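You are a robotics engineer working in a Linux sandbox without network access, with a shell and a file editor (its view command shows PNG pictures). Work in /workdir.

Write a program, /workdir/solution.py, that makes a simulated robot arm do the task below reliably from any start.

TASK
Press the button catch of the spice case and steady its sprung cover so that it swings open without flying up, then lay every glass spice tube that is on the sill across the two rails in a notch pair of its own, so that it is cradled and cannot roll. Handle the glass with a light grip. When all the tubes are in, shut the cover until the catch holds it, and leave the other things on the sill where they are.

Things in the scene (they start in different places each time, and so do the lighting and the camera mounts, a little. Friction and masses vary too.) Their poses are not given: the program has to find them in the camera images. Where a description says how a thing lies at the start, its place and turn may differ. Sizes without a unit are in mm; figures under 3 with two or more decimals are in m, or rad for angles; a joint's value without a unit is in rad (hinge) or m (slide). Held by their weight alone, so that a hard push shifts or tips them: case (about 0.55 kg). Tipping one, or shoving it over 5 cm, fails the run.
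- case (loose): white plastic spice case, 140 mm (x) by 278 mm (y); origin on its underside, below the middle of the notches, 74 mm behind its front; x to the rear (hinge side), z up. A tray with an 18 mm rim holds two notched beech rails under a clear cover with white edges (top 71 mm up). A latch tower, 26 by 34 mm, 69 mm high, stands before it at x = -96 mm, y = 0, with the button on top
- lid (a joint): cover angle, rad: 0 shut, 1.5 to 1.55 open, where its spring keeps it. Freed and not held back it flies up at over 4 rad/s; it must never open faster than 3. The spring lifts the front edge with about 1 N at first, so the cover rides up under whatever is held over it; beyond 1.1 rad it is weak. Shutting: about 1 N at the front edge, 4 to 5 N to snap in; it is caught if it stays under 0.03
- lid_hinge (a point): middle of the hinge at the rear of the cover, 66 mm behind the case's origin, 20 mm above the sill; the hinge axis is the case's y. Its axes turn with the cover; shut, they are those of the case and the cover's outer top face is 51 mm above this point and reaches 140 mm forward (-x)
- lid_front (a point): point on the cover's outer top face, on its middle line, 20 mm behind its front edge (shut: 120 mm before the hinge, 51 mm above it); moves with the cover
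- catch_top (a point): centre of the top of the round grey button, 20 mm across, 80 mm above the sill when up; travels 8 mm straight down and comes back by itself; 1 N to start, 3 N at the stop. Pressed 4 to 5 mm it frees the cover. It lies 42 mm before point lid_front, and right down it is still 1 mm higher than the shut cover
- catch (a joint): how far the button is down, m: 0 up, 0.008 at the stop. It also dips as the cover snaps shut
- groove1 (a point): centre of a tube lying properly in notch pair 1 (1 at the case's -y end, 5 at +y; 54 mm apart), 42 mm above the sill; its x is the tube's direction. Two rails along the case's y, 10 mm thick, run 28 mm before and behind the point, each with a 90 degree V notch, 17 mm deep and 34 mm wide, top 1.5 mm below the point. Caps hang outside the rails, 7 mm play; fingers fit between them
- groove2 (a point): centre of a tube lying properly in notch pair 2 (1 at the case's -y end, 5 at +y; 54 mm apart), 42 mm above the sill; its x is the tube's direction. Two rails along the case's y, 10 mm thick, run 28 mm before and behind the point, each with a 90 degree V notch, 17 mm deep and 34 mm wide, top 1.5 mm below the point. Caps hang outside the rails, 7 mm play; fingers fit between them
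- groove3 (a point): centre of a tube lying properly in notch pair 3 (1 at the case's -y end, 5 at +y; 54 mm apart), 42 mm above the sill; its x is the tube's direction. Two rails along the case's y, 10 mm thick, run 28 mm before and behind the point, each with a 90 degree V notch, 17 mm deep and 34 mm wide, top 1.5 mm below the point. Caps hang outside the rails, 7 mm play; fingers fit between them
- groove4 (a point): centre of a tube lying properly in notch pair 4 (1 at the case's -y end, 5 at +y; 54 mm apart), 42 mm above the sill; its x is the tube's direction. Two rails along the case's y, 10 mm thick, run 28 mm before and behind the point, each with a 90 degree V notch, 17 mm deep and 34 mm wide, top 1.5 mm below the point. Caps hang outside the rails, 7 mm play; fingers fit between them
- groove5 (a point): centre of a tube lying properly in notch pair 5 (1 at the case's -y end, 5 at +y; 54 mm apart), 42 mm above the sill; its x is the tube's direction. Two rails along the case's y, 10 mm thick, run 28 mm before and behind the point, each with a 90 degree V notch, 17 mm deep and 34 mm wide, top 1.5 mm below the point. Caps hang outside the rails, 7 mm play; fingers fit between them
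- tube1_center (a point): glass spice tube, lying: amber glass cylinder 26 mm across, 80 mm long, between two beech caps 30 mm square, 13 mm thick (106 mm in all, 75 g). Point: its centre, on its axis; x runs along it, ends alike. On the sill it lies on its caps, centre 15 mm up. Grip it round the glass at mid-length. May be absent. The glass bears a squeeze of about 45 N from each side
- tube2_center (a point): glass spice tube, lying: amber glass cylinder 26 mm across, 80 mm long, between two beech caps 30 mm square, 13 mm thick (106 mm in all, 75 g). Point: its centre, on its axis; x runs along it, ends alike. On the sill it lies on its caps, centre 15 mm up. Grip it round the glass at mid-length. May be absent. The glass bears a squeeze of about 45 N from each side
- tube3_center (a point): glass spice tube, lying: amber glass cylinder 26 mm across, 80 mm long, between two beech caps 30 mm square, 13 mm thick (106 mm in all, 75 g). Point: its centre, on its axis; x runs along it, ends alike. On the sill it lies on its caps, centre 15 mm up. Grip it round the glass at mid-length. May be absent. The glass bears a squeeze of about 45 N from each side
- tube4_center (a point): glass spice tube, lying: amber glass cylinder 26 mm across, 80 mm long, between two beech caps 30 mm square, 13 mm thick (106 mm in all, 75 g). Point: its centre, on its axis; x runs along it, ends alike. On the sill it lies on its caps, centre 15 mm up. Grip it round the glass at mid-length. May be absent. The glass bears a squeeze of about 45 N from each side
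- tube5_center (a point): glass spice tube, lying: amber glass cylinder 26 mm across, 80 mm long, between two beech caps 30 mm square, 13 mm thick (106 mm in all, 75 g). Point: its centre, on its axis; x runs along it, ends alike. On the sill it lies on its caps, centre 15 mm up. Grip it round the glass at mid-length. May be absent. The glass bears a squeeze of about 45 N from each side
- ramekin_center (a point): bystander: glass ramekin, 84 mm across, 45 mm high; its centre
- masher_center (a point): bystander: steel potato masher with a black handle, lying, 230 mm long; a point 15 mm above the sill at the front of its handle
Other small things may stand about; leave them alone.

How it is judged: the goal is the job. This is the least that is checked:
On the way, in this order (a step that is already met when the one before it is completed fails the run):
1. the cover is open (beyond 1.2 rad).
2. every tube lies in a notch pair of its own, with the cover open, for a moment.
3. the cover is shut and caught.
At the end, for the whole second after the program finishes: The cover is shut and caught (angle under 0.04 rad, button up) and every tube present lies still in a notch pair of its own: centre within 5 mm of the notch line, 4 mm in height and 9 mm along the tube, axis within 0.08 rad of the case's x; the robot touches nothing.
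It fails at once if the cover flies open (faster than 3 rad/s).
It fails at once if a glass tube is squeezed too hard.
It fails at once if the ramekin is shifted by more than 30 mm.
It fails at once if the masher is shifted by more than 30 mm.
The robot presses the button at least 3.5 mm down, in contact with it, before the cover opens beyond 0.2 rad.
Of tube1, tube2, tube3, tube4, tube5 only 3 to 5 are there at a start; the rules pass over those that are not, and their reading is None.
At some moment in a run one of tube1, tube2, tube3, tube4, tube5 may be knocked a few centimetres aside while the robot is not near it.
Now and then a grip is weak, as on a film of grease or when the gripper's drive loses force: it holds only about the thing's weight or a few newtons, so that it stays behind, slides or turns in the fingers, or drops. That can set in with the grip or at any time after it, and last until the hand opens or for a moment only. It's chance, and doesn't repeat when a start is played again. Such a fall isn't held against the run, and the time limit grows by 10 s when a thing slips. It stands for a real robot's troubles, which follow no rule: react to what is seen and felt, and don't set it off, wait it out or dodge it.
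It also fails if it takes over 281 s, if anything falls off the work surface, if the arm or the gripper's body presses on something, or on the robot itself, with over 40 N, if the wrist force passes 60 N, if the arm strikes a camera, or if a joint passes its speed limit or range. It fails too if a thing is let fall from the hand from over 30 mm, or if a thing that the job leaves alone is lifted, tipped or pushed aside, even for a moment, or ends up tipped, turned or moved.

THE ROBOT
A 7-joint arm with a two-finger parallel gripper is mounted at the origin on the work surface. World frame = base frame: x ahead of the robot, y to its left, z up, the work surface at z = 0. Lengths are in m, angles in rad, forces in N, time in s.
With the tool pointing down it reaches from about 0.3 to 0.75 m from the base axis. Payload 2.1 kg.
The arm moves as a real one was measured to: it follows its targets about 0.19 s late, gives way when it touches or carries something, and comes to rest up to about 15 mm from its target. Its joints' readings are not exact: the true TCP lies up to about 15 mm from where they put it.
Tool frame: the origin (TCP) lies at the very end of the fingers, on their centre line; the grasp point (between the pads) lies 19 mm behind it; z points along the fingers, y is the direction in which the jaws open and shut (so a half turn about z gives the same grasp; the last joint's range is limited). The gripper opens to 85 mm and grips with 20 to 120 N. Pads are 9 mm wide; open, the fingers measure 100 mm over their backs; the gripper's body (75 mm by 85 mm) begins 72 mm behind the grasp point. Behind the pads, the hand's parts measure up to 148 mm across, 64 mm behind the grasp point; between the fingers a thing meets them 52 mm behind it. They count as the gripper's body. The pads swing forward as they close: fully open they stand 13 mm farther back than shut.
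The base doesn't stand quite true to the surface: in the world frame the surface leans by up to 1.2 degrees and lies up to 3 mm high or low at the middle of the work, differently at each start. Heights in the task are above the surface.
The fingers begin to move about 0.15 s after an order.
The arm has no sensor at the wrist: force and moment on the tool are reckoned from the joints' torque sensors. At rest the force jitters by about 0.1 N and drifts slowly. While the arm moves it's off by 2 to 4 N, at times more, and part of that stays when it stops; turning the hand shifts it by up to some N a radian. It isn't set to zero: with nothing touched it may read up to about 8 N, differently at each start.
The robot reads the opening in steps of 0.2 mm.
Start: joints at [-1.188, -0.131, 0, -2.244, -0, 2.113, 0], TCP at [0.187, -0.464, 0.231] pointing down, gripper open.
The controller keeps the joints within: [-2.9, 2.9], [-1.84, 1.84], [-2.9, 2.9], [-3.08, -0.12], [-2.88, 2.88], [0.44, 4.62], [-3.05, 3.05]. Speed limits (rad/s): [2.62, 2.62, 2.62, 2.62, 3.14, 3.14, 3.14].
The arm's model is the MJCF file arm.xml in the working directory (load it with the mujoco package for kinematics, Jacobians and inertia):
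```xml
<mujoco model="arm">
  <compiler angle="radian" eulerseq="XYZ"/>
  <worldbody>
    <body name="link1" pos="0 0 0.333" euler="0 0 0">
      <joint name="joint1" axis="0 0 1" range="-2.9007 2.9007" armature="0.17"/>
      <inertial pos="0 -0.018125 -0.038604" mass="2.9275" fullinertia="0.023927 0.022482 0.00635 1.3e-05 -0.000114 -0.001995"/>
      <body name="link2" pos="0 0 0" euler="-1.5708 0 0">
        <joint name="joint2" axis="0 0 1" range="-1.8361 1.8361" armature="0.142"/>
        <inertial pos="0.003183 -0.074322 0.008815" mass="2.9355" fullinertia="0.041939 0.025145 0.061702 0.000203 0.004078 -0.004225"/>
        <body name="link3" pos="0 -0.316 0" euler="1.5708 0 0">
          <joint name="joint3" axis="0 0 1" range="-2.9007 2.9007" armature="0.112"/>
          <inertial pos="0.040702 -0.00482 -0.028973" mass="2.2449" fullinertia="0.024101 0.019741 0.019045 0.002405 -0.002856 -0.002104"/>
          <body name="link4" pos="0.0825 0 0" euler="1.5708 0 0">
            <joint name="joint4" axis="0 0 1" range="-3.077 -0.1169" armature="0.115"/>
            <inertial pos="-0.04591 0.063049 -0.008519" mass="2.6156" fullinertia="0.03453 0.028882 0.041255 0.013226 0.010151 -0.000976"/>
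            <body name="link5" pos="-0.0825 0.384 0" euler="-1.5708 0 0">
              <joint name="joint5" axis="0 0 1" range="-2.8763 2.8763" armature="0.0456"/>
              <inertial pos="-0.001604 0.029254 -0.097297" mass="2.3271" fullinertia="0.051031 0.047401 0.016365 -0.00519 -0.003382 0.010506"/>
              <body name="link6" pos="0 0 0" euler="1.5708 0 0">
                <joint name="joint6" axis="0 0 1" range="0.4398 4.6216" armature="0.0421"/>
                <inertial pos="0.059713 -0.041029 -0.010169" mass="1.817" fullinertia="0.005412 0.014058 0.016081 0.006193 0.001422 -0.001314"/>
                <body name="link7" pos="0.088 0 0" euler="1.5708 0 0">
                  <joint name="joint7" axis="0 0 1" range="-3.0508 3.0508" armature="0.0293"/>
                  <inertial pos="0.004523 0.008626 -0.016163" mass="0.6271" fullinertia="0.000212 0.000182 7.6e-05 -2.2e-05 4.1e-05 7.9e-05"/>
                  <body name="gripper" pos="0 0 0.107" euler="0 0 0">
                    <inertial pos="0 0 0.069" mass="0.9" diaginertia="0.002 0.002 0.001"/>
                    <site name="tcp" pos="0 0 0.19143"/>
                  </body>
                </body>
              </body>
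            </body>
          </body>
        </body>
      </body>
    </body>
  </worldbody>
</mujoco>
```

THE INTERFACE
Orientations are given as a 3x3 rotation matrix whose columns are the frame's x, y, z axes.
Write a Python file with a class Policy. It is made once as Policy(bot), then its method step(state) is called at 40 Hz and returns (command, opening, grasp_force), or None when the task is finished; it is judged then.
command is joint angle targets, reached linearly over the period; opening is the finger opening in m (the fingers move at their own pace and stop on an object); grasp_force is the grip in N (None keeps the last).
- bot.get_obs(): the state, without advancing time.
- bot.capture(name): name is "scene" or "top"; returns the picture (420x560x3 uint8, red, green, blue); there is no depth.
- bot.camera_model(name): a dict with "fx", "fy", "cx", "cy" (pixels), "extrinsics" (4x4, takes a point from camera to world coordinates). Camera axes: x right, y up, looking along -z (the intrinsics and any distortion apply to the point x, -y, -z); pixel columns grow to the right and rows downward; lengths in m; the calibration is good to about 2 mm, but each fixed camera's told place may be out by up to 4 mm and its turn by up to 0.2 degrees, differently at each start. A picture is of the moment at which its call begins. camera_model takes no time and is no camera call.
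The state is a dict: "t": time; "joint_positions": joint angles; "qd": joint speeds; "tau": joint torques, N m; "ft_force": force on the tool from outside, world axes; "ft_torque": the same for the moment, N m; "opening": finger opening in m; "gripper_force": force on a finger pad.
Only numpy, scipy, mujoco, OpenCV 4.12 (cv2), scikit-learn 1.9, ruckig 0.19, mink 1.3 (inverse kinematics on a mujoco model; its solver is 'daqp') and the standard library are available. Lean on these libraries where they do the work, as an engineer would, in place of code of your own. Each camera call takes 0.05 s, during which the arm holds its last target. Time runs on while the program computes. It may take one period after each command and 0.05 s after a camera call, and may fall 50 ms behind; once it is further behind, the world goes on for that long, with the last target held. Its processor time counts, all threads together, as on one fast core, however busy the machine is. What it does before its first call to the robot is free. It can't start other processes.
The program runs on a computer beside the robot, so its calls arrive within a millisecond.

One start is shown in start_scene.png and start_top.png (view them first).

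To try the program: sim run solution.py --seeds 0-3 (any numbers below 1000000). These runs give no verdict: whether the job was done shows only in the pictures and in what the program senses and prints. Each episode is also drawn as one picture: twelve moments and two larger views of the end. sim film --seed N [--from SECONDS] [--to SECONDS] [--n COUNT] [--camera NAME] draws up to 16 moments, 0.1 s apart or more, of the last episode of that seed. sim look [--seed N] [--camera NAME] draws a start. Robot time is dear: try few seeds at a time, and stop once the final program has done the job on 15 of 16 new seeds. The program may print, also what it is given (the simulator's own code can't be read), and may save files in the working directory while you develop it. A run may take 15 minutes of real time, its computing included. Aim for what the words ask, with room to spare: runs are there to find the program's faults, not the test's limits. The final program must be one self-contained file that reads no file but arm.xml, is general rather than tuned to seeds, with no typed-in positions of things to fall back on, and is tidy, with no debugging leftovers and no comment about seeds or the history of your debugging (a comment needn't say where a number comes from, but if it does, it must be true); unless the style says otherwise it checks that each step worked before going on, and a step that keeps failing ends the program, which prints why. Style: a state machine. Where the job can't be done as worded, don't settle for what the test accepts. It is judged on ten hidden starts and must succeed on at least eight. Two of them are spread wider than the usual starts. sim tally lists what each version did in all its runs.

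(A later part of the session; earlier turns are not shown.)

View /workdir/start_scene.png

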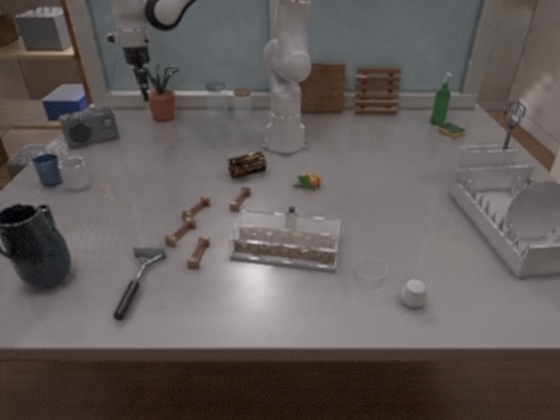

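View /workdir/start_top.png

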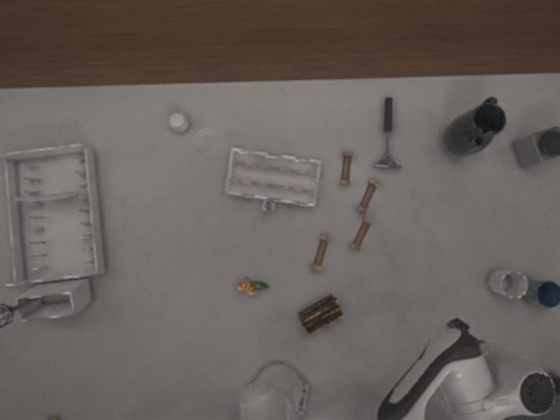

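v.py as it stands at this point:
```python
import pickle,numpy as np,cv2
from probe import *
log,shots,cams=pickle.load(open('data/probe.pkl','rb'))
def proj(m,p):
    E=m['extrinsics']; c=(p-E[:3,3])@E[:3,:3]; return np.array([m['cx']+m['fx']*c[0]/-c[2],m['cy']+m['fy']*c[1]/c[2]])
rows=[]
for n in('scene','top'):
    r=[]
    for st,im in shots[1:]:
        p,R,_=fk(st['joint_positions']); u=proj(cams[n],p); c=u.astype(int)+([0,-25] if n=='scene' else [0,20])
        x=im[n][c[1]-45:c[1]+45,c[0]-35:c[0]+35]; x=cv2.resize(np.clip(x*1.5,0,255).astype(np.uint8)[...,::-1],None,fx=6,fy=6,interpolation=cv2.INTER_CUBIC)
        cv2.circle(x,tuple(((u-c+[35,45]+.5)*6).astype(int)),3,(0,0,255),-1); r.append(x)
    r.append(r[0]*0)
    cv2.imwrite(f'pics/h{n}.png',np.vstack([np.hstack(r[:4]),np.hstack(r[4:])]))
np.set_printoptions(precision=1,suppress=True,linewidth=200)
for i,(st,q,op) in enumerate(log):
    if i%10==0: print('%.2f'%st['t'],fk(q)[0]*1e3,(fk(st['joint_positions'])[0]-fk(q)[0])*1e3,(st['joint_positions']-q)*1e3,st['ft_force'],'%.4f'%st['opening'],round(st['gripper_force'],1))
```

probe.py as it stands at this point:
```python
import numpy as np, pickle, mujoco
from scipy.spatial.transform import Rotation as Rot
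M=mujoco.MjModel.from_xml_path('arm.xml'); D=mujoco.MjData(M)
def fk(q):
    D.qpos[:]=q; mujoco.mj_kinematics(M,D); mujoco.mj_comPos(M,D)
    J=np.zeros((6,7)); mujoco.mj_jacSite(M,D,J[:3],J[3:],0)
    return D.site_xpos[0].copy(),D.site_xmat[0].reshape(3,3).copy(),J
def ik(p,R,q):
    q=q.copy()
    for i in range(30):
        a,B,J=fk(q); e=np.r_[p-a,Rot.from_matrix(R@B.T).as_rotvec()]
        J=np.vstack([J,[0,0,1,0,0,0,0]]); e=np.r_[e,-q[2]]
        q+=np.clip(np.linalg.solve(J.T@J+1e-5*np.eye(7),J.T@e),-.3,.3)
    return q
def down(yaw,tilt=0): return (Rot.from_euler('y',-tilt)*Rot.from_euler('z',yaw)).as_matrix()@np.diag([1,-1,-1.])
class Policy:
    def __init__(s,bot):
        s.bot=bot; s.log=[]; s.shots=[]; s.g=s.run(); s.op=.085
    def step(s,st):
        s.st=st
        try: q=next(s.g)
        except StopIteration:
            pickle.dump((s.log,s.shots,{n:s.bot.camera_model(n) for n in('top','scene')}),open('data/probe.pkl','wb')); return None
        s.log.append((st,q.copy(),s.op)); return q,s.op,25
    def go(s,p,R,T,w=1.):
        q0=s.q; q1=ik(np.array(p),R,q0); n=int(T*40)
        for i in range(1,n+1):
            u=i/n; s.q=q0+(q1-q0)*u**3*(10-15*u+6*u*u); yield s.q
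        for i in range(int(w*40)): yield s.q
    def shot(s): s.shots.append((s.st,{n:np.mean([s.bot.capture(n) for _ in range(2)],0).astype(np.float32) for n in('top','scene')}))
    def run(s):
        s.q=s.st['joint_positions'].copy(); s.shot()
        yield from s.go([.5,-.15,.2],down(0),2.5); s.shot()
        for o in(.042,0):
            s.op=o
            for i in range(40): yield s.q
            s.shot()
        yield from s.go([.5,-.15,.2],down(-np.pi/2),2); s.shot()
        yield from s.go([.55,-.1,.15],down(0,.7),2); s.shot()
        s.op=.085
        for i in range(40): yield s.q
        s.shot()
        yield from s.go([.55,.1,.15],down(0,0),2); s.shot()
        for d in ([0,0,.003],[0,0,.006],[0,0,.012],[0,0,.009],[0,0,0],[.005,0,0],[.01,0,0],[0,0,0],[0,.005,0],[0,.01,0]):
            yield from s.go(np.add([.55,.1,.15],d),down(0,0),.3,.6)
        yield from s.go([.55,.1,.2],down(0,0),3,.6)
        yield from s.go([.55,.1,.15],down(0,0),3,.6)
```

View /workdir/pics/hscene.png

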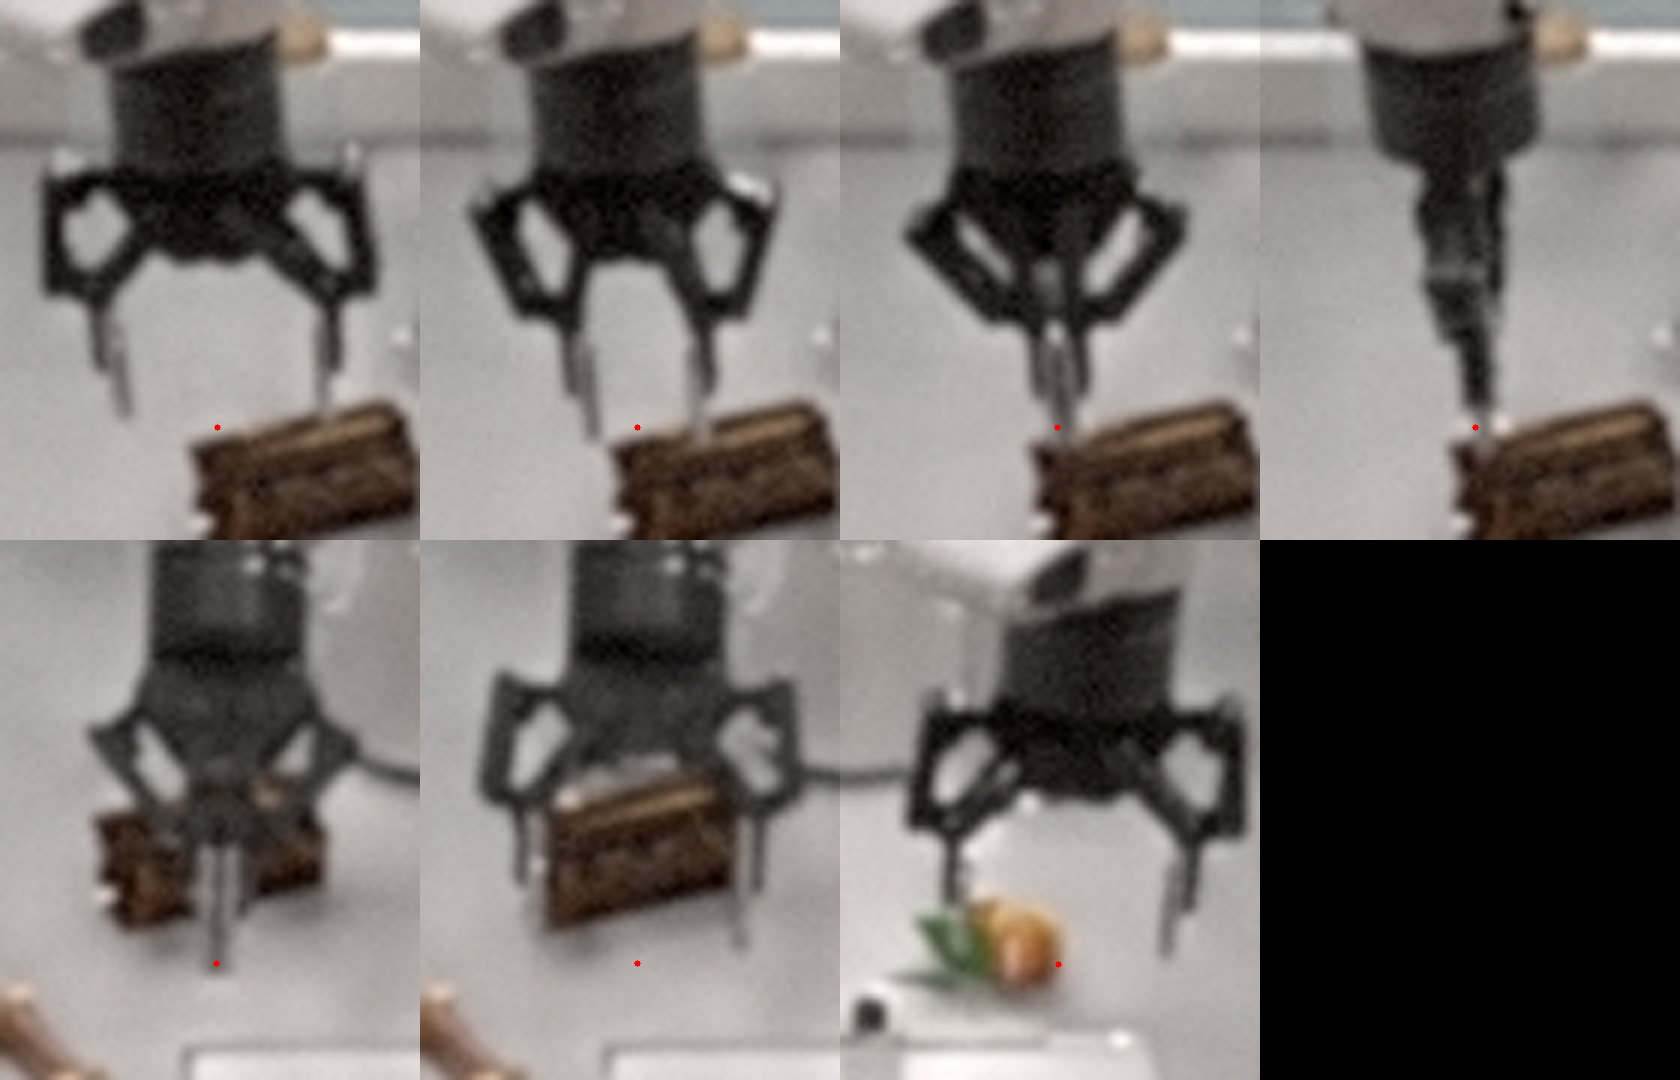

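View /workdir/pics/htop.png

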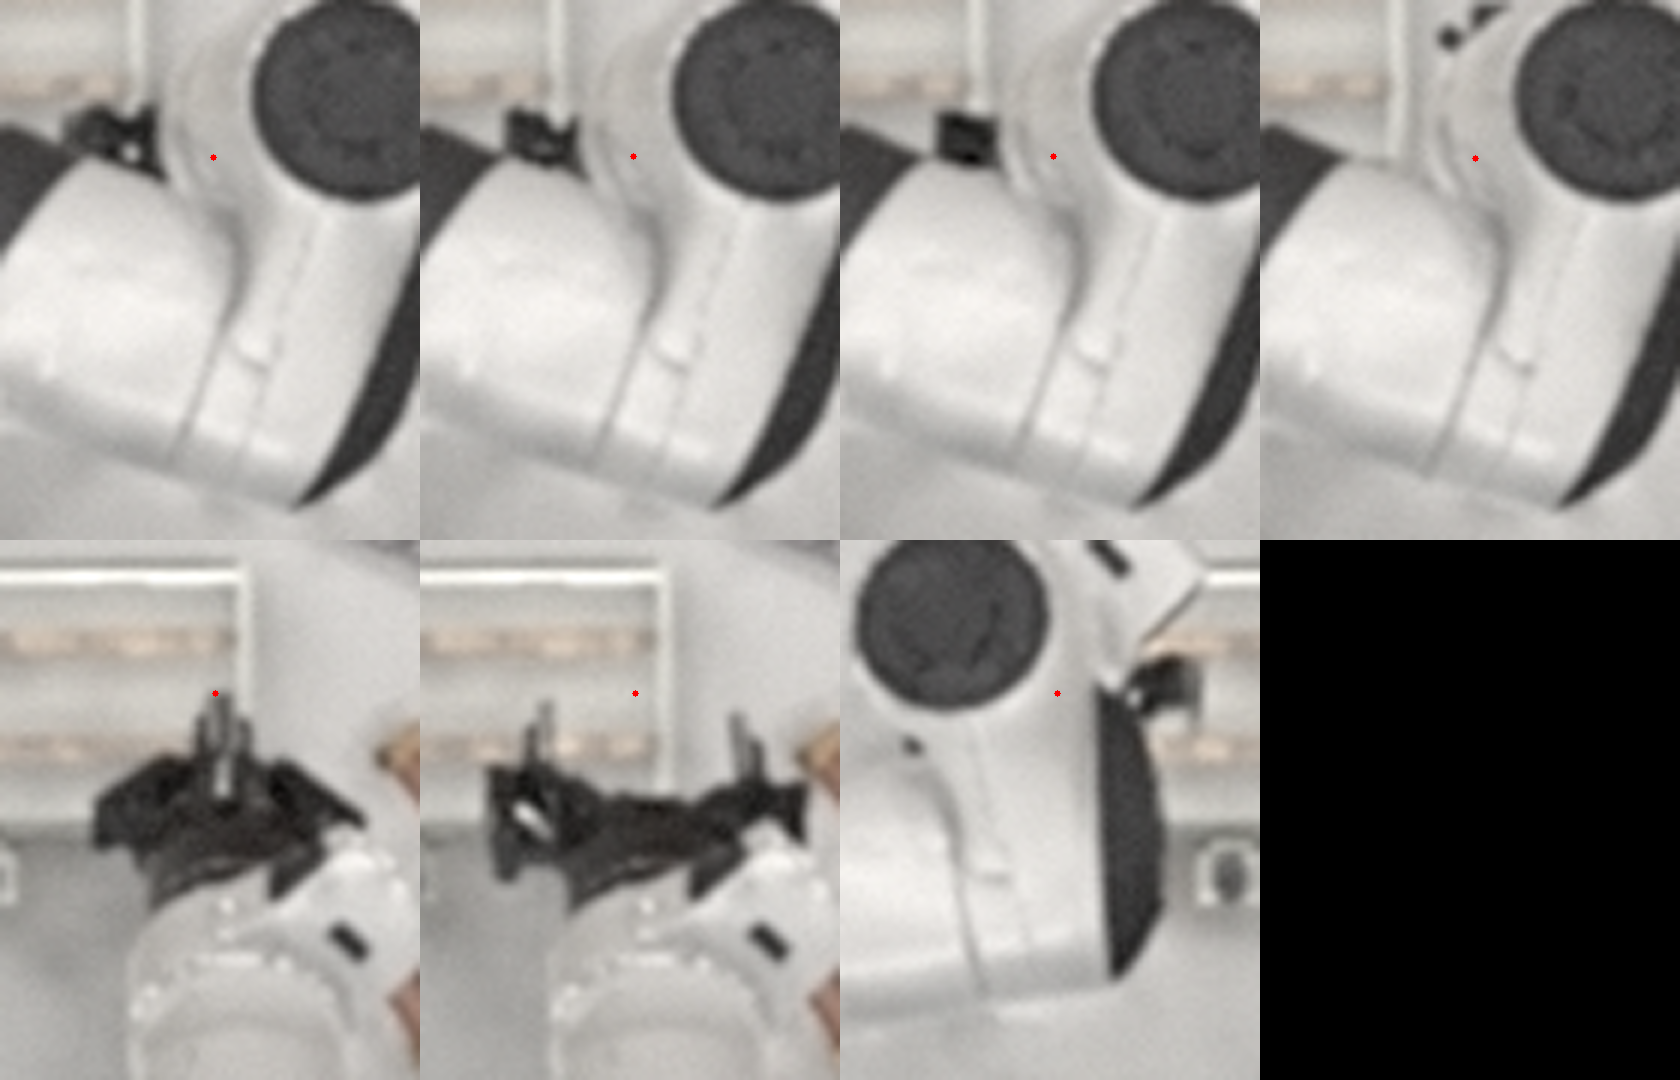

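```bash
cd /workdir; cat > ident.py <<'E'
import pickle,numpy as np,mujoco
from probe import fk
from scipy.optimize import least_squares
np.set_printoptions(precision=3,suppress=True,linewidth=200)
log,_,_=pickle.load(open('data/probe.pkl','rb'))
T=np.array([l[0]['t'] for l in log]);Q=np.array([l[0]['joint_positions'] for l in log]);C=np.array([l[1] for l in log])
M=mujoco.MjModel.from_xml_path('arm.xml'); M.opt.gravity[:]=0; M.opt.timestep=.0025; D=mujoco.MjData(M)
class Sim:
    def __init__(s,x,q):
        s.Kq=np.exp(x[:7]);s.Dq=np.exp(x[7:14]);s.F=np.exp(x[14:21]);s.Kx=np.repeat(np.exp(x[21:23]),3);s.Dx=np.repeat(np.exp(x[23:25]),3);s.lag=x[25];s.Fl=x[26:33]
        s.q=q.copy();s.v=np.zeros(7);s.t=0;s.ts=[0];s.cs=[q.copy()];s.z=np.zeros(7)
    def step(s,c,dur=.025,fext=None):
        s.ts+= [s.t+.025];s.cs+=[c.copy()]
        if dur>.026: s.ts+=[s.t+dur]; s.cs+=[c.copy()]
        ts=np.array(s.ts[-12:]);cs=np.array(s.cs[-12:])
        _,_,J=fk(s.q);D.qpos[:]=s.q;D.qvel[:]=s.v;mujoco.mj_forward(M,D);H=np.zeros((7,7));mujoco.mj_fullM(M,D,H) if NEW else mujoco.mj_fullM(M,H,D.qM)
        K=J.T*s.Kx@J+np.diag(s.Kq);B=J.T*s.Dx@J+np.diag(s.Dq);h=.005
        F=s.F+s.Fl*np.abs(GRAV(s.q))
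        for i in range(round(dur/h)):
            s.t+=h;u=np.interp(s.t-s.lag,ts,np.arange(len(ts)));k=min(int(u),len(ts)-2);c=cs[k]+(u-k)*(cs[k+1]-cs[k])
            r=H@s.v+h*(K@(c-s.q)-D.qfrc_bias);v=s.v
            for it in range(3): v=np.linalg.solve(H+h*(B+np.diag(F/np.sqrt(v*v+1e-4**2 +(it==0)*1e-4))),r)
            s.v=v;s.q=s.q+h*v
M2=mujoco.MjModel.from_xml_path('arm.xml');D2=mujoco.MjData(M2)
def GRAV(q):
    D2.qpos[:]=q;mujoco.mj_forward(M2,D2);return D2.qfrc_bias
NEW='qM' not in dir(D) or 'd: mujoco' in (mujoco.mj_fullM.__doc__ or '')
if __name__=='__main__':
    for i in range(120,len(log),60): print(log[i][0]['tau']-GRAV(Q[i]),Q[i]-C[i])
    # regression on moving joints: H a = K e - B v - F sign v
    V=np.array([l[0]['qd'] for l in log]);A=np.gradient(V,T,axis=0)
    for lag in (0,.0125,.025,.04,.06,.08):
        Cl=np.array([np.interp(T-lag,T+.025,C[:,j]) for j in range(7)]).T
        X=[];Y=[]
        for i in range(len(T)):
            _,_,J=fk(Q[i]);D.qpos[:]=Q[i];D.qvel[:]=V[i];D.qacc[:]=A[i];mujoco.mj_inverse(M,D);e=Cl[i]-Q[i]
            for j in range(7):
                if abs(V[i,j])>.015:
                    r=np.zeros(25);r[j]=e[j];r[7+j]=-V[i,j];r[14+j]=-np.sign(V[i,j]);r[21]=J[:3,j]@J[:3]@e;r[22]=J[3:,j]@J[3:]@e;r[23]=-J[:3,j]@J[:3]@V[i];r[24]=-J[3:,j]@J[3:]@V[i]
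                    X.append(r);Y.append(D.qfrc_inverse[j])
        X=np.array(X);Y=np.array(Y)
        fix=np.r_[0:7];kq=np.array([40,30,50,25,35,25,10.])
        x=np.linalg.lstsq(X[:,7:],Y-X[:,:7]@kq,rcond=None)[0];print(lag,np.std(X[:,7:]@x+X[:,:7]@kq-Y),x)
E
python ident.py
```

```text
[ 0.398 -0.319 -0.139  1.224 -0.055  0.697 -0.456] [-0.006 -0.016  0.007 -0.017  0.    -0.009  0.015]
[ 0.408 -0.303 -0.107  1.291 -0.051  0.733 -0.446] [-0.006 -0.016  0.007 -0.017  0.    -0.009  0.015]
[ 0.05  -0.171 -0.412  1.331  0.155  0.7    0.425] [-0.006 -0.016  0.006 -0.017  0.    -0.009 -0.143]
[-0.11  -0.42  -0.497  0.791  0.135  0.417  0.312] [-0.006 -0.015  0.005 -0.017  0.    -0.009 -0.044]
[-1.583  0.679 -1.51  -1.79  -1.074  0.665 -0.444] [ 0.013 -0.018  0.004  0.035  0.092 -0.129  0.063]
[-1.275 -0.8   -0.306  0.089 -0.983  1.08  -0.458] [ 0.02  -0.006 -0.003  0.009  0.034 -0.043  0.022]
[-1.143 -0.818 -0.24  -0.316 -1.077  1.158 -0.383] [ 0.019 -0.006 -0.003  0.006  0.025 -0.03   0.007]
[ 1.325 -0.404  1.317  1.349  1.058 -0.162 -0.393] [-0.131 -0.041 -0.003 -0.127 -0.205  0.24   0.093]
[ 0.802  0.678  0.687  0.047  1.354 -0.959 -0.44 ] [-0.002 -0.015  0.002 -0.026 -0.031  0.025  0.027]
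[ 0.46   0.118  0.517  0.124  1.293 -0.822 -0.378] [-0.002 -0.01   0.002 -0.024 -0.031  0.027  0.026]
[ 0.898 -0.97   0.699  0.155  1.364 -0.876 -0.495] [-0.002  0.002  0.002 -0.014 -0.03   0.026  0.026]
[ 0.798  0.676  0.61  -1.355  1.269 -0.219 -0.527] [-0.002 -0.01   0.002 -0.002 -0.03  -0.003  0.026]
[ 0.375  1.009  0.467 -0.162  1.321 -0.07  -0.408] [ 0.001 -0.021  0.002 -0.027 -0.03   0.004  0.028]
[ 0.386  0.01   0.233 -2.19   1.336 -0.477 -0.41 ] [-0.002  0.011  0.002  0.014 -0.03  -0.003  0.025]
[ 1.02  -0.581  0.7   -1.185  1.362 -0.254  0.047] [-0.009  0.006  0.002  0.007 -0.027 -0.001  0.007]
[ 0.357 -2.127  0.266  0.195  1.256 -0.621 -0.025] [-0.001  0.02   0.002 -0.004 -0.027  0.025  0.011]
[-0.39  -2.762  0.143  1.143  1.195 -0.565 -0.387] [ 0.008  0.014 -0.002 -0.01  -0.027  0.032  0.024]
[-0.592 -2.766 -0.225  1.06   1.134 -0.547 -0.318] [ 0.007  0.008 -0.002 -0.007 -0.027  0.023  0.025]
[-0.744  0.173 -0.393 -1.379  1.152  0.452 -0.306] [ 0.007 -0.009 -0.002  0.017 -0.027 -0.038  0.025]
[-0.706  0.013 -0.313 -1.172  1.121  0.565 -0.302] [ 0.007 -0.001 -0.002  0.011 -0.027 -0.024  0.025]
0 0.27175832936027583 [  6.      3.415  -5.886   5.45    6.222   4.465   2.021   0.728   0.554   0.771   0.543   1.001   0.546   0.179 105.308  -5.301  17.514  -1.16 ]
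0.0125 0.262438537857953 [  5.47    2.857  -5.518   5.232   5.781   4.114   1.908   0.745   0.565   0.699   0.547   1.021   0.573   0.194 118.72   -3.39   18.707  -0.737]
0.025 0.2568553441632124 [  4.943   2.345  -5.165   5.04    5.324   3.75    1.793   0.759   0.568   0.603   0.542   1.052   0.61    0.215 131.63   -0.624  19.568  -0.202]
0.04 0.25580584999976724 [  4.306   1.854  -4.883   4.822   4.752   3.303   1.648   0.771   0.559   0.481   0.525   1.098   0.658   0.247 143.659   3.313  19.773   0.456]
0.06 0.2647700399743973 [  3.427   1.35   -4.853   4.517   3.984   2.715   1.449   0.778   0.536   0.335   0.491   1.157   0.719   0.29  154.027   8.47   19.044   1.141]
0.08 0.28695918864271125 [  2.474   0.802  -5.406   4.071   3.291   2.2     1.258   0.774   0.529   0.26    0.478   1.157   0.73    0.302 157.165   9.452  17.395   1.086]
```

```bash
cd /workdir; cat > id2.py <<'E'
from ident import *
from multiprocessing import Pool
x0=np.r_[np.log([40,30,50,25,35,25,10,4,6,5,5,3,2,1,1.,1.2,.8,1.3,1.1,.7,.3,400,15,37,2]),.02,np.zeros(7)]
def res(x):
    s=Sim(x,Q[0]);o=[]
    for i in range(len(T)-1):
        s.step(C[i],T[i+1]-T[i]);o.append(s.q-Q[i+1])
    return np.r_[np.ravel(o[::2])*1e3/10,(x-x0)[:25]*1,(x-x0)[26:]*50]
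if __name__=='__main__':
    x=x0.copy()
    with Pool(4) as P:
        for it in range(6):
            r=res(x);print(r[:-32].reshape(-1,7).std(0)*10,flush=True)
            st=np.r_[np.full(25,.03),.004,np.full(7,.003)]
            J=np.array(P.map(res,[x+np.eye(33)[i]*st[i] for i in range(33)])).T;J=(J-r[:,None])/st
            x=x-.8*np.linalg.lstsq(J,r,rcond=None)[0];x[25]=max(x[25],0)
    print(np.exp(x[:25]),x[25:]);np.save('data/armfit.npy',x)
E
OMP_NUM_THREADS=1 OPENBLAS_NUM_THREADS=1 python id2.py
```

```text
[ 8.632  4.242  1.825  5.749 17.326 15.113 19.263]
[2.213 3.831 2.921 3.055 5.401 4.89  4.681]
[1.687 2.667 2.562 3.398 5.654 3.66  4.783]
[2.011 2.627 2.562 3.504 4.658 3.532 4.163]
[1.982 2.611 2.968 3.572 4.707 3.417 4.093]
[2.166 2.614 2.759 3.524 4.745 3.408 4.131]
[ 92.888  47.151 132.25   47.733  12.92   23.519   2.689  11.84    3.851   8.202   8.828   1.055   2.451   0.382   1.281   2.284   1.617   2.14    0.918   0.698   0.125 235.35    3.494  24.225
   0.507] [ 0.055 -0.    -0.031  0.001 -0.041 -0.031  0.004 -0.004]
```

```bash
cd /workdir; cat > tune.py <<'E'
from ident import *
from probe import ik,down
from id2 import x0
from multiprocessing import Pool
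import itertools
xf=np.load('data/armfit.npy'); x1=x0.copy(); x1[25]=.04; x2=xf.copy(); x2[14:21]+=np.log(1.35); x3=xf.copy(); x3[14:21]+=np.log(.7)
Kq=np.exp(xf[:7]);Kx=np.repeat(np.exp(xf[21:23]),3);F=np.array([1.25,1.4,1.5,1.4,.9,.7,.125])
def test(a):
    x,(kp,ki,ff,lead,e0,kf)=a
    q=ik(np.array([.5,-.15,.2]),down(0),Q[0]);s=Sim(x,q);I=np.zeros(7);ends=[];tr=[]
    p0=np.array([.5,-.15,.2]);y0=0
    for p1,y1,Tm in [([.55,.1,.15],.5,1.5),([.55,.1,.09],.5,1.2),([.55,.1,.07],.5,2),([.55,.1,.1],.5,2),([.68,.1,.16],.5,3),([.45,-.3,.12],-1,2),([.45,-.3,.01],-1,1.3),([.45,-.3,.12],-1,1),([.6,.05,.17],0,2),([.63,.05,.04],0,2)]:
        p1=np.array(p1);n=int(Tm*40);ref=[]
        for i in range(n+1):
            u=i/n;u=u**3*(10-15*u+6*u*u);q=ik(p0+(p1-p0)*u,down(y0+(y1-y0)*u),q) if i%1==0 else q;ref.append(q)
        ref=np.array(ref+[q]*30);v=np.gradient(ref,axis=0)*40;es=[]
        for i in range(n+24):
            j=min(i+3,len(ref)-1);e=ref[i]-s.q;_,_,J=fk(s.q);K=J.T*Kx@J+np.diag(Kq)
            I=np.clip(I+.025*ki*np.clip(e,-e0,e0),-.03,.03)
            fr=np.linalg.solve(K,F*np.tanh((v[j]+kf*e)/.01))
            s.step(ref[j]+(lead-.075)*v[j]+kp*e+I+ff*fr);es.append(np.linalg.norm(J[:3]@e)*1e3)
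        ends.append([es[n+8],es[-1]]);tr.append(max(es));p0,y0=p1,y1
    return np.mean(ends,0),np.max(ends,0),np.array(tr)
if __name__=='__main__':
    G=[(kp,ki,ff,.17,.005,kf) for kp in(.5,1.2) for ki in (2,6) for ff in(0,.7) for kf in ((0,) if ff==0 else (0,2,5))]
    np.set_printoptions(precision=1)
    with Pool(4) as P:
        for g in G:
            r=P.map(test,[(x,g) for x in(xf,x1,x2,x3)]);print(g,*[np.r_[a,b[1]] for a,b,c in r],r[0][2],flush=True)
E
sed -i 's/for i in range(30):/for i in range(30):/; s/        q+=np.clip(np.linalg.solve/        if np.abs(e).max()<1e-6: break\n        q+=np.clip(np.linalg.solve/' probe.py
OMP_NUM_THREADS=1 OPENBLAS_NUM_THREADS=1 python tune.py
```

```text
(0.5, 2, 0, 0.17, 0.005, 0) [2.8 2.4 5. ] [2.5 2.5 4.5] [3.5 3.2 5.3] [2.2 1.5 2.6] [12.2  7.9  4.3  7.5  7.7 12.  15.7 15.8 10.9  6.8]
(0.5, 2, 0.7, 0.17, 0.005, 0) [3.1 2.3 3.6] [2.2 1.8 4.5] [3.3 3.  5.6] [2.8 1.7 2.9] [ 8.9  8.4  3.4  3.7  2.7 11.9  7.8 12.8  7.8  6.2]
(0.5, 2, 0.7, 0.17, 0.005, 2) [1.9 1.1 2.1] [1.4 1.1 3. ] [2.7 2.1 3.9] [3.4 1.8 7.2] [ 8.9  6.5  1.6  2.5  2.3 11.   8.1 13.5  6.6  5.8]
(0.5, 2, 0.7, 0.17, 0.005, 5) [1.7 1.  2.1] [1.1 0.8 2.2] [2.4 1.8 3.8] [2.9 1.7 6.7] [ 9.   6.3  1.1  2.8  2.7 10.6  8.  13.5  6.8  5.1]
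(0.5, 6, 0, 0.17, 0.005, 0) [3.1 2.4 5.2] [2.5 1.5 3.3] [3.4 2.5 4.5] [2.4 1.8 5. ] [13.  13.5  4.6  3.7  9.9 13.5  9.9 15.6  9.2  9.8]
(0.5, 6, 0.7, 0.17, 0.005, 0) [2.5 1.9 5. ] [2.6 1.7 4.9] [3.3 2.5 5.1] [3.  1.9 3.6] [ 9.5  8.7  3.   2.4  4.5  8.4 10.4 18.4  8.5  6.4]
(0.5, 6, 0.7, 0.17, 0.005, 2) [2.1 1.1 5.1] [1.5 0.8 3.1] [2.6 1.7 4. ] [4.1 2.7 7.8] [ 9.5  7.4  1.6  3.3  4.3  8.8 12.  18.6  8.9  5.5]
(0.5, 6, 0.7, 0.17, 0.005, 5) [1.7 0.9 4.1] [1.4 0.4 0.8] [2.3 1.4 3. ] [3.7 2.7 8.4] [ 9.6  8.9  0.7  3.1  3.1 10.6 11.6 17.8  8.2  3.7]
(1.2, 2, 0, 0.17, 0.005, 0) [2.  1.6 2.7] [1.6 1.6 3.1] [2.8 2.4 4. ] [1.3 1.  1.6] [ 9.3  6.1  2.   5.3  4.6  9.2  7.4 12.7  7.6  6.4]
(1.2, 2, 0.7, 0.17, 0.005, 0) [1.6 1.4 2.3] [1.3 1.2 2.7] [2.  1.8 3.6] [1.9 1.  1.8] [ 6.8  5.9  1.4  1.8  1.7  7.6  5.9 10.8  5.4  5. ]
(1.2, 2, 0.7, 0.17, 0.005, 2) [1.5 1.  1.9] [1.  0.8 2. ] [1.8 1.3 2.9] [2.7 1.2 3.5] [ 6.8  5.7  0.8  2.2  1.9  7.3  6.3 11.6  4.9  3.9]
(1.2, 2, 0.7, 0.17, 0.005, 5) [1.2 0.7 1.6] [0.7 0.5 1.5] [1.6 1.2 2.4] [ 5.3  4.6 10.4] [ 6.8  5.2  0.7  2.1  2.2  7.6  6.5 11.4  4.7  3.4]
(1.2, 6, 0, 0.17, 0.005, 0) [2.1 1.4 2.5] [1.8 1.2 2.4] [3.2 2.1 4. ] [2.  1.5 5.5] [ 8.7  6.7  4.5  2.9  9.   8.   7.5 11.8  6.8  9.4]
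(1.2, 6, 0.7, 0.17, 0.005, 0) [1.4 1.  3.5] [1.6 1.  2.9] [2.  1.5 3.8] [3.  2.2 4.4] [ 6.2  4.9  2.4  3.4  7.7  7.   5.9 13.8  7.   7. ]
(1.2, 6, 0.7, 0.17, 0.005, 2) [1.2 1.  3.1] [1.  0.5 1. ] [1.6 1.  1.8] [ 3.7  3.3 11.2] [ 6.2  5.   1.7  1.4  6.7  6.8  8.8 12.6  6.1  7.2]
(1.2, 6, 0.7, 0.17, 0.005, 5) [1.4 1.1 2.7] [0.7 0.3 0.6] [1.5 0.8 1.6] [ 6.3  6.5 13.6] [ 6.2  4.9  1.3  1.2  5.1  9.5  8.3 13.9  6.   8.3]
```

```bash
cd /workdir; cat > probe2.py <<'E'
import numpy as np, pickle, sys
sys.path.insert(0,'/workdir')
import mujoco
from scipy.spatial.transform import Rotation as Rot
M=mujoco.MjModel.from_xml_path('arm.xml'); D=mujoco.MjData(M)
def fk(q):
    D.qpos[:]=q; mujoco.mj_kinematics(M,D); mujoco.mj_comPos(M,D)
    J=np.zeros((6,7)); mujoco.mj_jacSite(M,D,J[:3],J[3:],0)
    return D.site_xpos[0].copy(),D.site_xmat[0].reshape(3,3).copy(),J
def ik(p,R,q):
    q=q.copy()
    for i in range(30):
        a,B,J=fk(q); e=np.r_[p-a,Rot.from_matrix(R@B.T).as_rotvec()]
        J=np.vstack([J,[0,0,1,0,0,0,0]]); e=np.r_[e,-q[2]]
        if np.abs(e).max()<1e-6: break
        q+=np.clip(np.linalg.solve(J.T@J+1e-5*np.eye(7),J.T@e),-.3,.3)
    return q
def pose(p,yaw,tilt):
    az=np.arctan2(p[1],p[0])
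    return Rot.from_euler('ZYZ',[az,-tilt,yaw-az]).as_matrix()@np.diag([1,-1,-1.])
Kq=np.array([93,47,132,48,13,23.5,2.7]);Kx=np.repeat([235,3.5],3);F=np.array([1.25,1.4,1.5,1.4,.9,.7,.125])
POSES=[([.5,-.33,.13],0,0),([.55,-.33,.13],-.3,.9),([.68,-.2,.13],0,.9),([.65,-.2,.12],0,0),([.45,-.15,.12],.8,0),([.45,-.15,.12],-.8,0),([.5,0,.13],0,.8),([.6,0,.13],0,0),([.6,0,.13],-1.57,0),([.6,0,.13],1.57,0),([.68,.1,.14],0,1.),([.7,.1,.14],0,0),([.45,.15,.13],0,0),([.55,.3,.14],.4,.9),([.55,.3,.14],0,0),([.6,.1,.5],0,1.5),([.65,-.1,.65],0,1.5),([.65,-.1,.65],1.57,1.5),([.7,-.1,.3],0,.6),([.55,-.25,.13],-2.8,0),([.6,-.25,.13],-.4,.9)]
class Policy:
    def __init__(s,bot):
        s.bot=bot; s.log=[]; s.shots=[]; s.g=s.run(); s.op=.085; s.I=np.zeros(7)
    def step(s,st):
        s.st=st
        try: q=next(s.g)
        except StopIteration:
            c={n:s.bot.camera_model(n) for n in('top','scene')}
            pickle.dump((s.log,s.shots,c),open('data/p2_%.4f.pkl'%c['top']['extrinsics'][2,3],'wb')); return None
        s.log.append((st,q.copy(),s.ref)); return q,s.op,25
    def go(s,p,R):
        q0=s.q; q1=ik(np.array(p),R,q0); n=int(40*max(1.,np.abs(q1-q0).max()*1.3))
        u=np.linspace(0,1,n+1)[:,None];ref=q0+(q1-q0)*u**3*(10-15*u+6*u*u);ref=np.vstack([ref]+[q1]*30);v=np.gradient(ref,axis=0)*40
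        for i in range(n+20):
            q=s.st['joint_positions'];e=ref[i]-q;J=fk(q)[2];K=J.T*Kx@J+np.diag(Kq);j=i+3;s.ref=ref[i]
            s.I=np.clip(s.I+.025*3*np.clip(e,-.005,.005),-.03,.03)
            s.c=ref[j]+.095*v[j]+1.*e+s.I+.6*np.linalg.solve(K,F*np.tanh((v[j]+2.5*e)/.01));yield s.c
            if i in(n,n+8,n+19): print('%.1f'%(np.linalg.norm(J[:3]@e)*1e3),end=' ')
        print(np.round(e*1e3,1))
        s.q=q1
    def shot(s):
        d={}
        for n in('top','scene'): q=s.bot.get_obs()['joint_positions']; d[n]=(q,s.bot.capture(n))
        s.shots.append(d)
    def run(s):
        s.q=s.st['joint_positions'].copy(); s.shot()
        for p,y,t in POSES:
            yield from s.go(p,pose(p,y,t)); s.shot()
if __name__=='__main__':
    q=np.array([-1.188, -0.131, 0, -2.244, -0, 2.113, 0])
    for p,y,t in POSES:
        q1=ik(np.array(p),pose(p,y,t),q);print(q1.round(2),min(fk(q+(q1-q)*u)[0][2] for u in np.linspace(0,1,20)));q=q1
E
python probe2.py
```

```text
[-0.58  0.28  0.   -2.   -0.    2.28 -0.58] 0.12999999994707762
[-0.54  0.35 -0.   -2.56  0.    3.81 -0.24] 0.09295763797699585
[-0.29  0.46  0.   -2.34  0.    3.7  -0.29] 0.12980818977740477
[-0.3   0.52  0.   -1.65 -0.    2.17 -0.3 ] 0.08950552304748335
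[-0.32 -0.04  0.   -2.46 -0.    2.42 -1.12] 0.11999999995183905
[-0.32 -0.04  0.   -2.46 -0.    2.42  0.48] 0.11999999999086888
[-0.    0.04  0.   -2.98  0.    3.82 -0.  ] 0.09200809915893143
[-0.    0.28 -0.   -2.   -0.    2.28  0.  ] 0.09295780059802625
[-0.    0.28  0.   -2.   -0.    2.28  1.57] 0.12999987091265047
[-0.    0.28 -0.   -2.   -0.    2.28 -1.57] 0.12999999998895415
[ 0.15  0.29  0.   -2.14  3.14  2.85 -3.  ] 0.12999999998895415
[ 0.14  1.13  0.   -0.65  3.14  4.46 -3.  ] 0.08289178485913207
[ 0.32  0.42  0.   -1.78  3.14  4.08 -2.82] 0.08962007977568151
[ 0.5   0.17 -0.   -2.26  3.14  2.95 -3.04] 0.10513033722189855
[ 0.5   0.34  0.   -1.88  6.28  2.22 -5.78] 0.13999999968386762
[ 0.17 -0.31  0.   -2.7   6.28  3.89 -6.12] 0.13999999979292674
[-0.15 -0.35  0.   -2.33  6.28  3.47 -6.44] 0.5000000000791172
[-0.15 -0.35  0.   -2.33  6.28  3.47 -8.01] 0.6499999479916745
[-0.14  0.06  0.   -2.1   6.28  2.77 -6.43] 0.29999999714056635
[-0.43  0.29  0.   -1.98  6.28  2.27 -3.91] 0.13000003088537582
[-0.39  0.36  0.   -2.54  6.28  3.8  -6.28] 0.09343408395613603
```

```bash
cd /workdir; python - <<'E'
s=open('probe2.py').read()
s=s.replace("J=np.vstack([J,[0,0,1,0,0,0,0]]); e=np.r_[e,-q[2]]","J=np.vstack([J,.1*np.eye(7)[[2,4]]]); e=np.r_[e,-.1*q[[2,4]]]")
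open('probe2.py','w').write(s)
E
python probe2.py
```

```text
[-0.58  0.28 -0.   -2.   -0.    2.28 -0.58] 0.12999999994754186
[-0.54  0.35 -0.   -2.56  0.    3.81 -0.24] 0.09295763738537505
[-0.29  0.46 -0.   -2.34  0.    3.7  -0.29] 0.12980818905351854
[-0.3   0.52 -0.   -1.65 -0.    2.17 -0.3 ] 0.0895055492155141
[-0.32 -0.04  0.   -2.46 -0.    2.42 -1.12] 0.1199999901920342
[-0.32 -0.04  0.   -2.46 -0.    2.42  0.48] 0.12000000000390329
[-0.    0.04 -0.   -2.98  0.    3.82 -0.  ] 0.09200810618572558
[ 0.    0.28 -0.   -2.   -0.    2.28  0.  ] 0.0929578096834367
[ 0.    0.28 -0.   -2.   -0.    2.28  1.57] 0.12999987090382434
[ 0.    0.28 -0.   -2.   -0.    2.28 -1.57] 0.1300000000100159
[ 0.15  0.46 -0.   -2.43  0.    3.89  0.15] 0.0954997473566776
[ 0.14  0.58 -0.   -1.49 -0.    2.07  0.14] 0.09260385497201387
[ 0.32 -0.06  0.   -2.45 -0.    2.39  0.32] 0.13000000000358194
[ 0.5   0.29 -0.   -2.62  0.    3.81  0.1 ] 0.10619783167815028
[ 0.5   0.34 -0.   -1.88 -0.    2.22  0.5 ] 0.10065208804070103
[ 0.17 -0.31 -0.   -2.7  -0.    3.89  0.17] 0.13999999977052366
[-0.15 -0.35  0.   -2.33  0.    3.47 -0.15] 0.49999998864557477
[-0.15 -0.35  0.   -2.33  0.    3.47 -1.72] 0.6499999562759392
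[-0.14  0.06 -0.   -2.1  -0.    2.77 -0.14] 0.29999999494921903
[-0.43  0.29 -0.   -1.98 -0.    2.27  2.37] 0.1300000371211101
[-0.39  0.36 -0.   -2.54  0.    3.8   0.01] 0.09343407439915408
```

```bash
cd /workdir; sed -i 's/(\[.5,0,.13\],0,.8)/([.57,0,.13],0,.8)/; s/^class Policy/POSES=[(np.add(p,[0,0,.025]),y,t) for p,y,t in POSES]\nclass Policy/' probe2.py; sim run probe2.py --seeds 1,6 || sim run probe2.py --seeds 1-1; ls data | grep p2
```

```text
seed 1: ran (56.0 s, 0.07 s of it while the program computed)
  peaks (forces smoothed over 0.04 s; joint_speed as a share of its limit): {'wrist_N': 8.67, 'joint_speed': 0.62}
  printed:
    11.5 13.6 11.9 [-14.8  -3.   -3.7   2.9   0.    3.   -1. ]
    1.8 1.4 1.2 [ 0.2  1.9  0.   3.   0.  -4.1 -0.8]
    5.2 3.3 2.0 [-1.9 -4.5  0.7 -5.6 -0.  -1.  -1.2]
    0.7 0.7 0.7 [-0.8 -1.7  0.7 -3.1 -0.   5.7 -1.3]
    41.8 19.6 12.1 [ -0.4  -2.1   0.1  22.3  -0.  -13.1   9.8]
    0.3 0.2 0.2 [-0.1  0.5  0.   0.6 -0.  -1.2 -5.7]
    2.5 1.3 1.3 [ 0.7  0.4  1.4  2.2  0.  -2.6  6.2]
    1.1 1.1 1.2 [-0.4 -6.7  0.4 -8.5 -0.   6.3  1.1]
    0.3 0.3 0.2 [ -0.4  -1.2   0.1  -1.8  -0.    1.6 -10. ]
    0.2 0.2 0.2 [-0.4 -0.1  0.1 -0.2 -0.  -0.1  9. ]
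    2.6 1.9 1.8 [ 1.1  2.6 -0.8  6.2  0.  -5.4 -4.2]
    1.2 1.2 1.2 [-1.1 -5.5  1.  -6.7  0.   4.3 -1.3]
    26.8 28.9 15.7 [ -1.1 -10.8  -0.6  25.6  -0.  -24.5  -2.5]
    1.2 1.5 1.2 [-1.3 -3.4  0.6 -0.8 -0.  -8.7  3.2]
    1.3 1.3 1.3 [-0.5 -2.7  0.7 -6.3 -0.   4.4 -4.1]
    3.3 2.7 2.1 [ 0.2  4.9  0.7  5.8 -0.  -3.6  2.9]
    4.8 5.8 0.9 [ 2.2  0.1 -1.1 -0.1  0.  -1.3  4.5]
    0.2 0.2 0.1 [ 1.1 -0.1 -1.1 -0.1  0.  -0.3  5.3]
    2.5 2.4 1.7 [ 0.5 -5.4 -0.5 -5.2  0.   2.7 -5.6]
    0.7 1.4 1.3 [ 1.1 -0.3 -3.   0.  -0.   0.  -8.2]
    1.3 1.3 1.3 [ 0.5  3.   0.2  3.6 -0.  -2.3  9. ]
seed 6: ran (56.03 s, 0.11 s of it while the program computed)
  peaks (forces smoothed over 0.04 s; joint_speed as a share of its limit): {'wrist_N': 8.66, 'joint_speed': 0.62}
  printed:
    11.5 13.6 11.9 [-14.8  -3.   -3.7   2.8  -0.    3.   -0.9]
    1.8 1.4 1.2 [ 0.2  1.9 -0.   3.   0.  -4.2 -0.7]
    5.1 3.3 2.0 [-2.  -4.5  0.8 -5.6  0.  -1.  -1.1]
    0.7 0.7 0.7 [-0.8 -1.7  0.7 -3.1 -0.   5.7 -1.3]
    41.7 19.6 12.1 [ -0.4  -2.1  -0.1  22.2  -0.  -13.1   9.7]
    0.3 0.2 0.2 [ 0.   0.5 -0.1  0.6  0.  -1.3 -5.8]
    2.6 0.7 0.7 [-0.2  0.4  0.6  2.3  0.  -2.6  6.3]
    1.2 1.2 1.2 [-0.1 -6.7  0.6 -8.5 -0.   6.3  1. ]
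    0.2 0.4 0.3 [ -0.2  -1.2  -0.3  -1.8   0.    1.8 -10.1]
    0.3 0.3 0.2 [-0.2 -0.1 -0.2 -0.2 -0.  -0.   8.6]
    2.6 1.9 1.8 [ 0.3  2.6  0.1  6.2  0.  -5.4 -4.3]
    1.2 1.3 1.2 [-0.4 -5.5  0.1 -6.8 -0.   4.3 -1.3]
    26.9 28.9 15.7 [ -1.3 -10.7  -0.7  25.7  -0.  -24.5  -2.5]
    1.3 1.6 1.3 [-1.4 -3.4  0.3 -0.8  0.  -8.8  3.2]
    1.3 1.3 1.3 [-0.4 -2.8  0.7 -6.3 -0.   4.4 -4.1]
    3.4 2.6 2.1 [ 0.2  4.9  0.7  5.8  0.  -3.6  3. ]
    4.8 5.8 0.9 [ 2.1  0.1 -1.  -0.1  0.  -1.3  4.5]
    0.2 0.2 0.2 [ 1.  -0.1 -1.  -0.1 -0.  -0.3  5.3]
    2.5 2.5 1.7 [ 0.6 -5.4 -0.7 -5.3 -0.   2.7 -5.6]
    0.7 1.4 1.2 [ 1.  -0.3 -2.9  0.   0.  -0.  -8.2]
    1.3 1.3 1.3 [ 0.5  3.   0.1  3.7  0.  -2.3  9. ]
seed 1 drawn, picture: /workdir/pics/film_29_1.png
seed 6 drawn, picture: /workdir/pics/film_29_6.png
2 run
p2_1.3825.pkl
p2_1.3885.pkl
```

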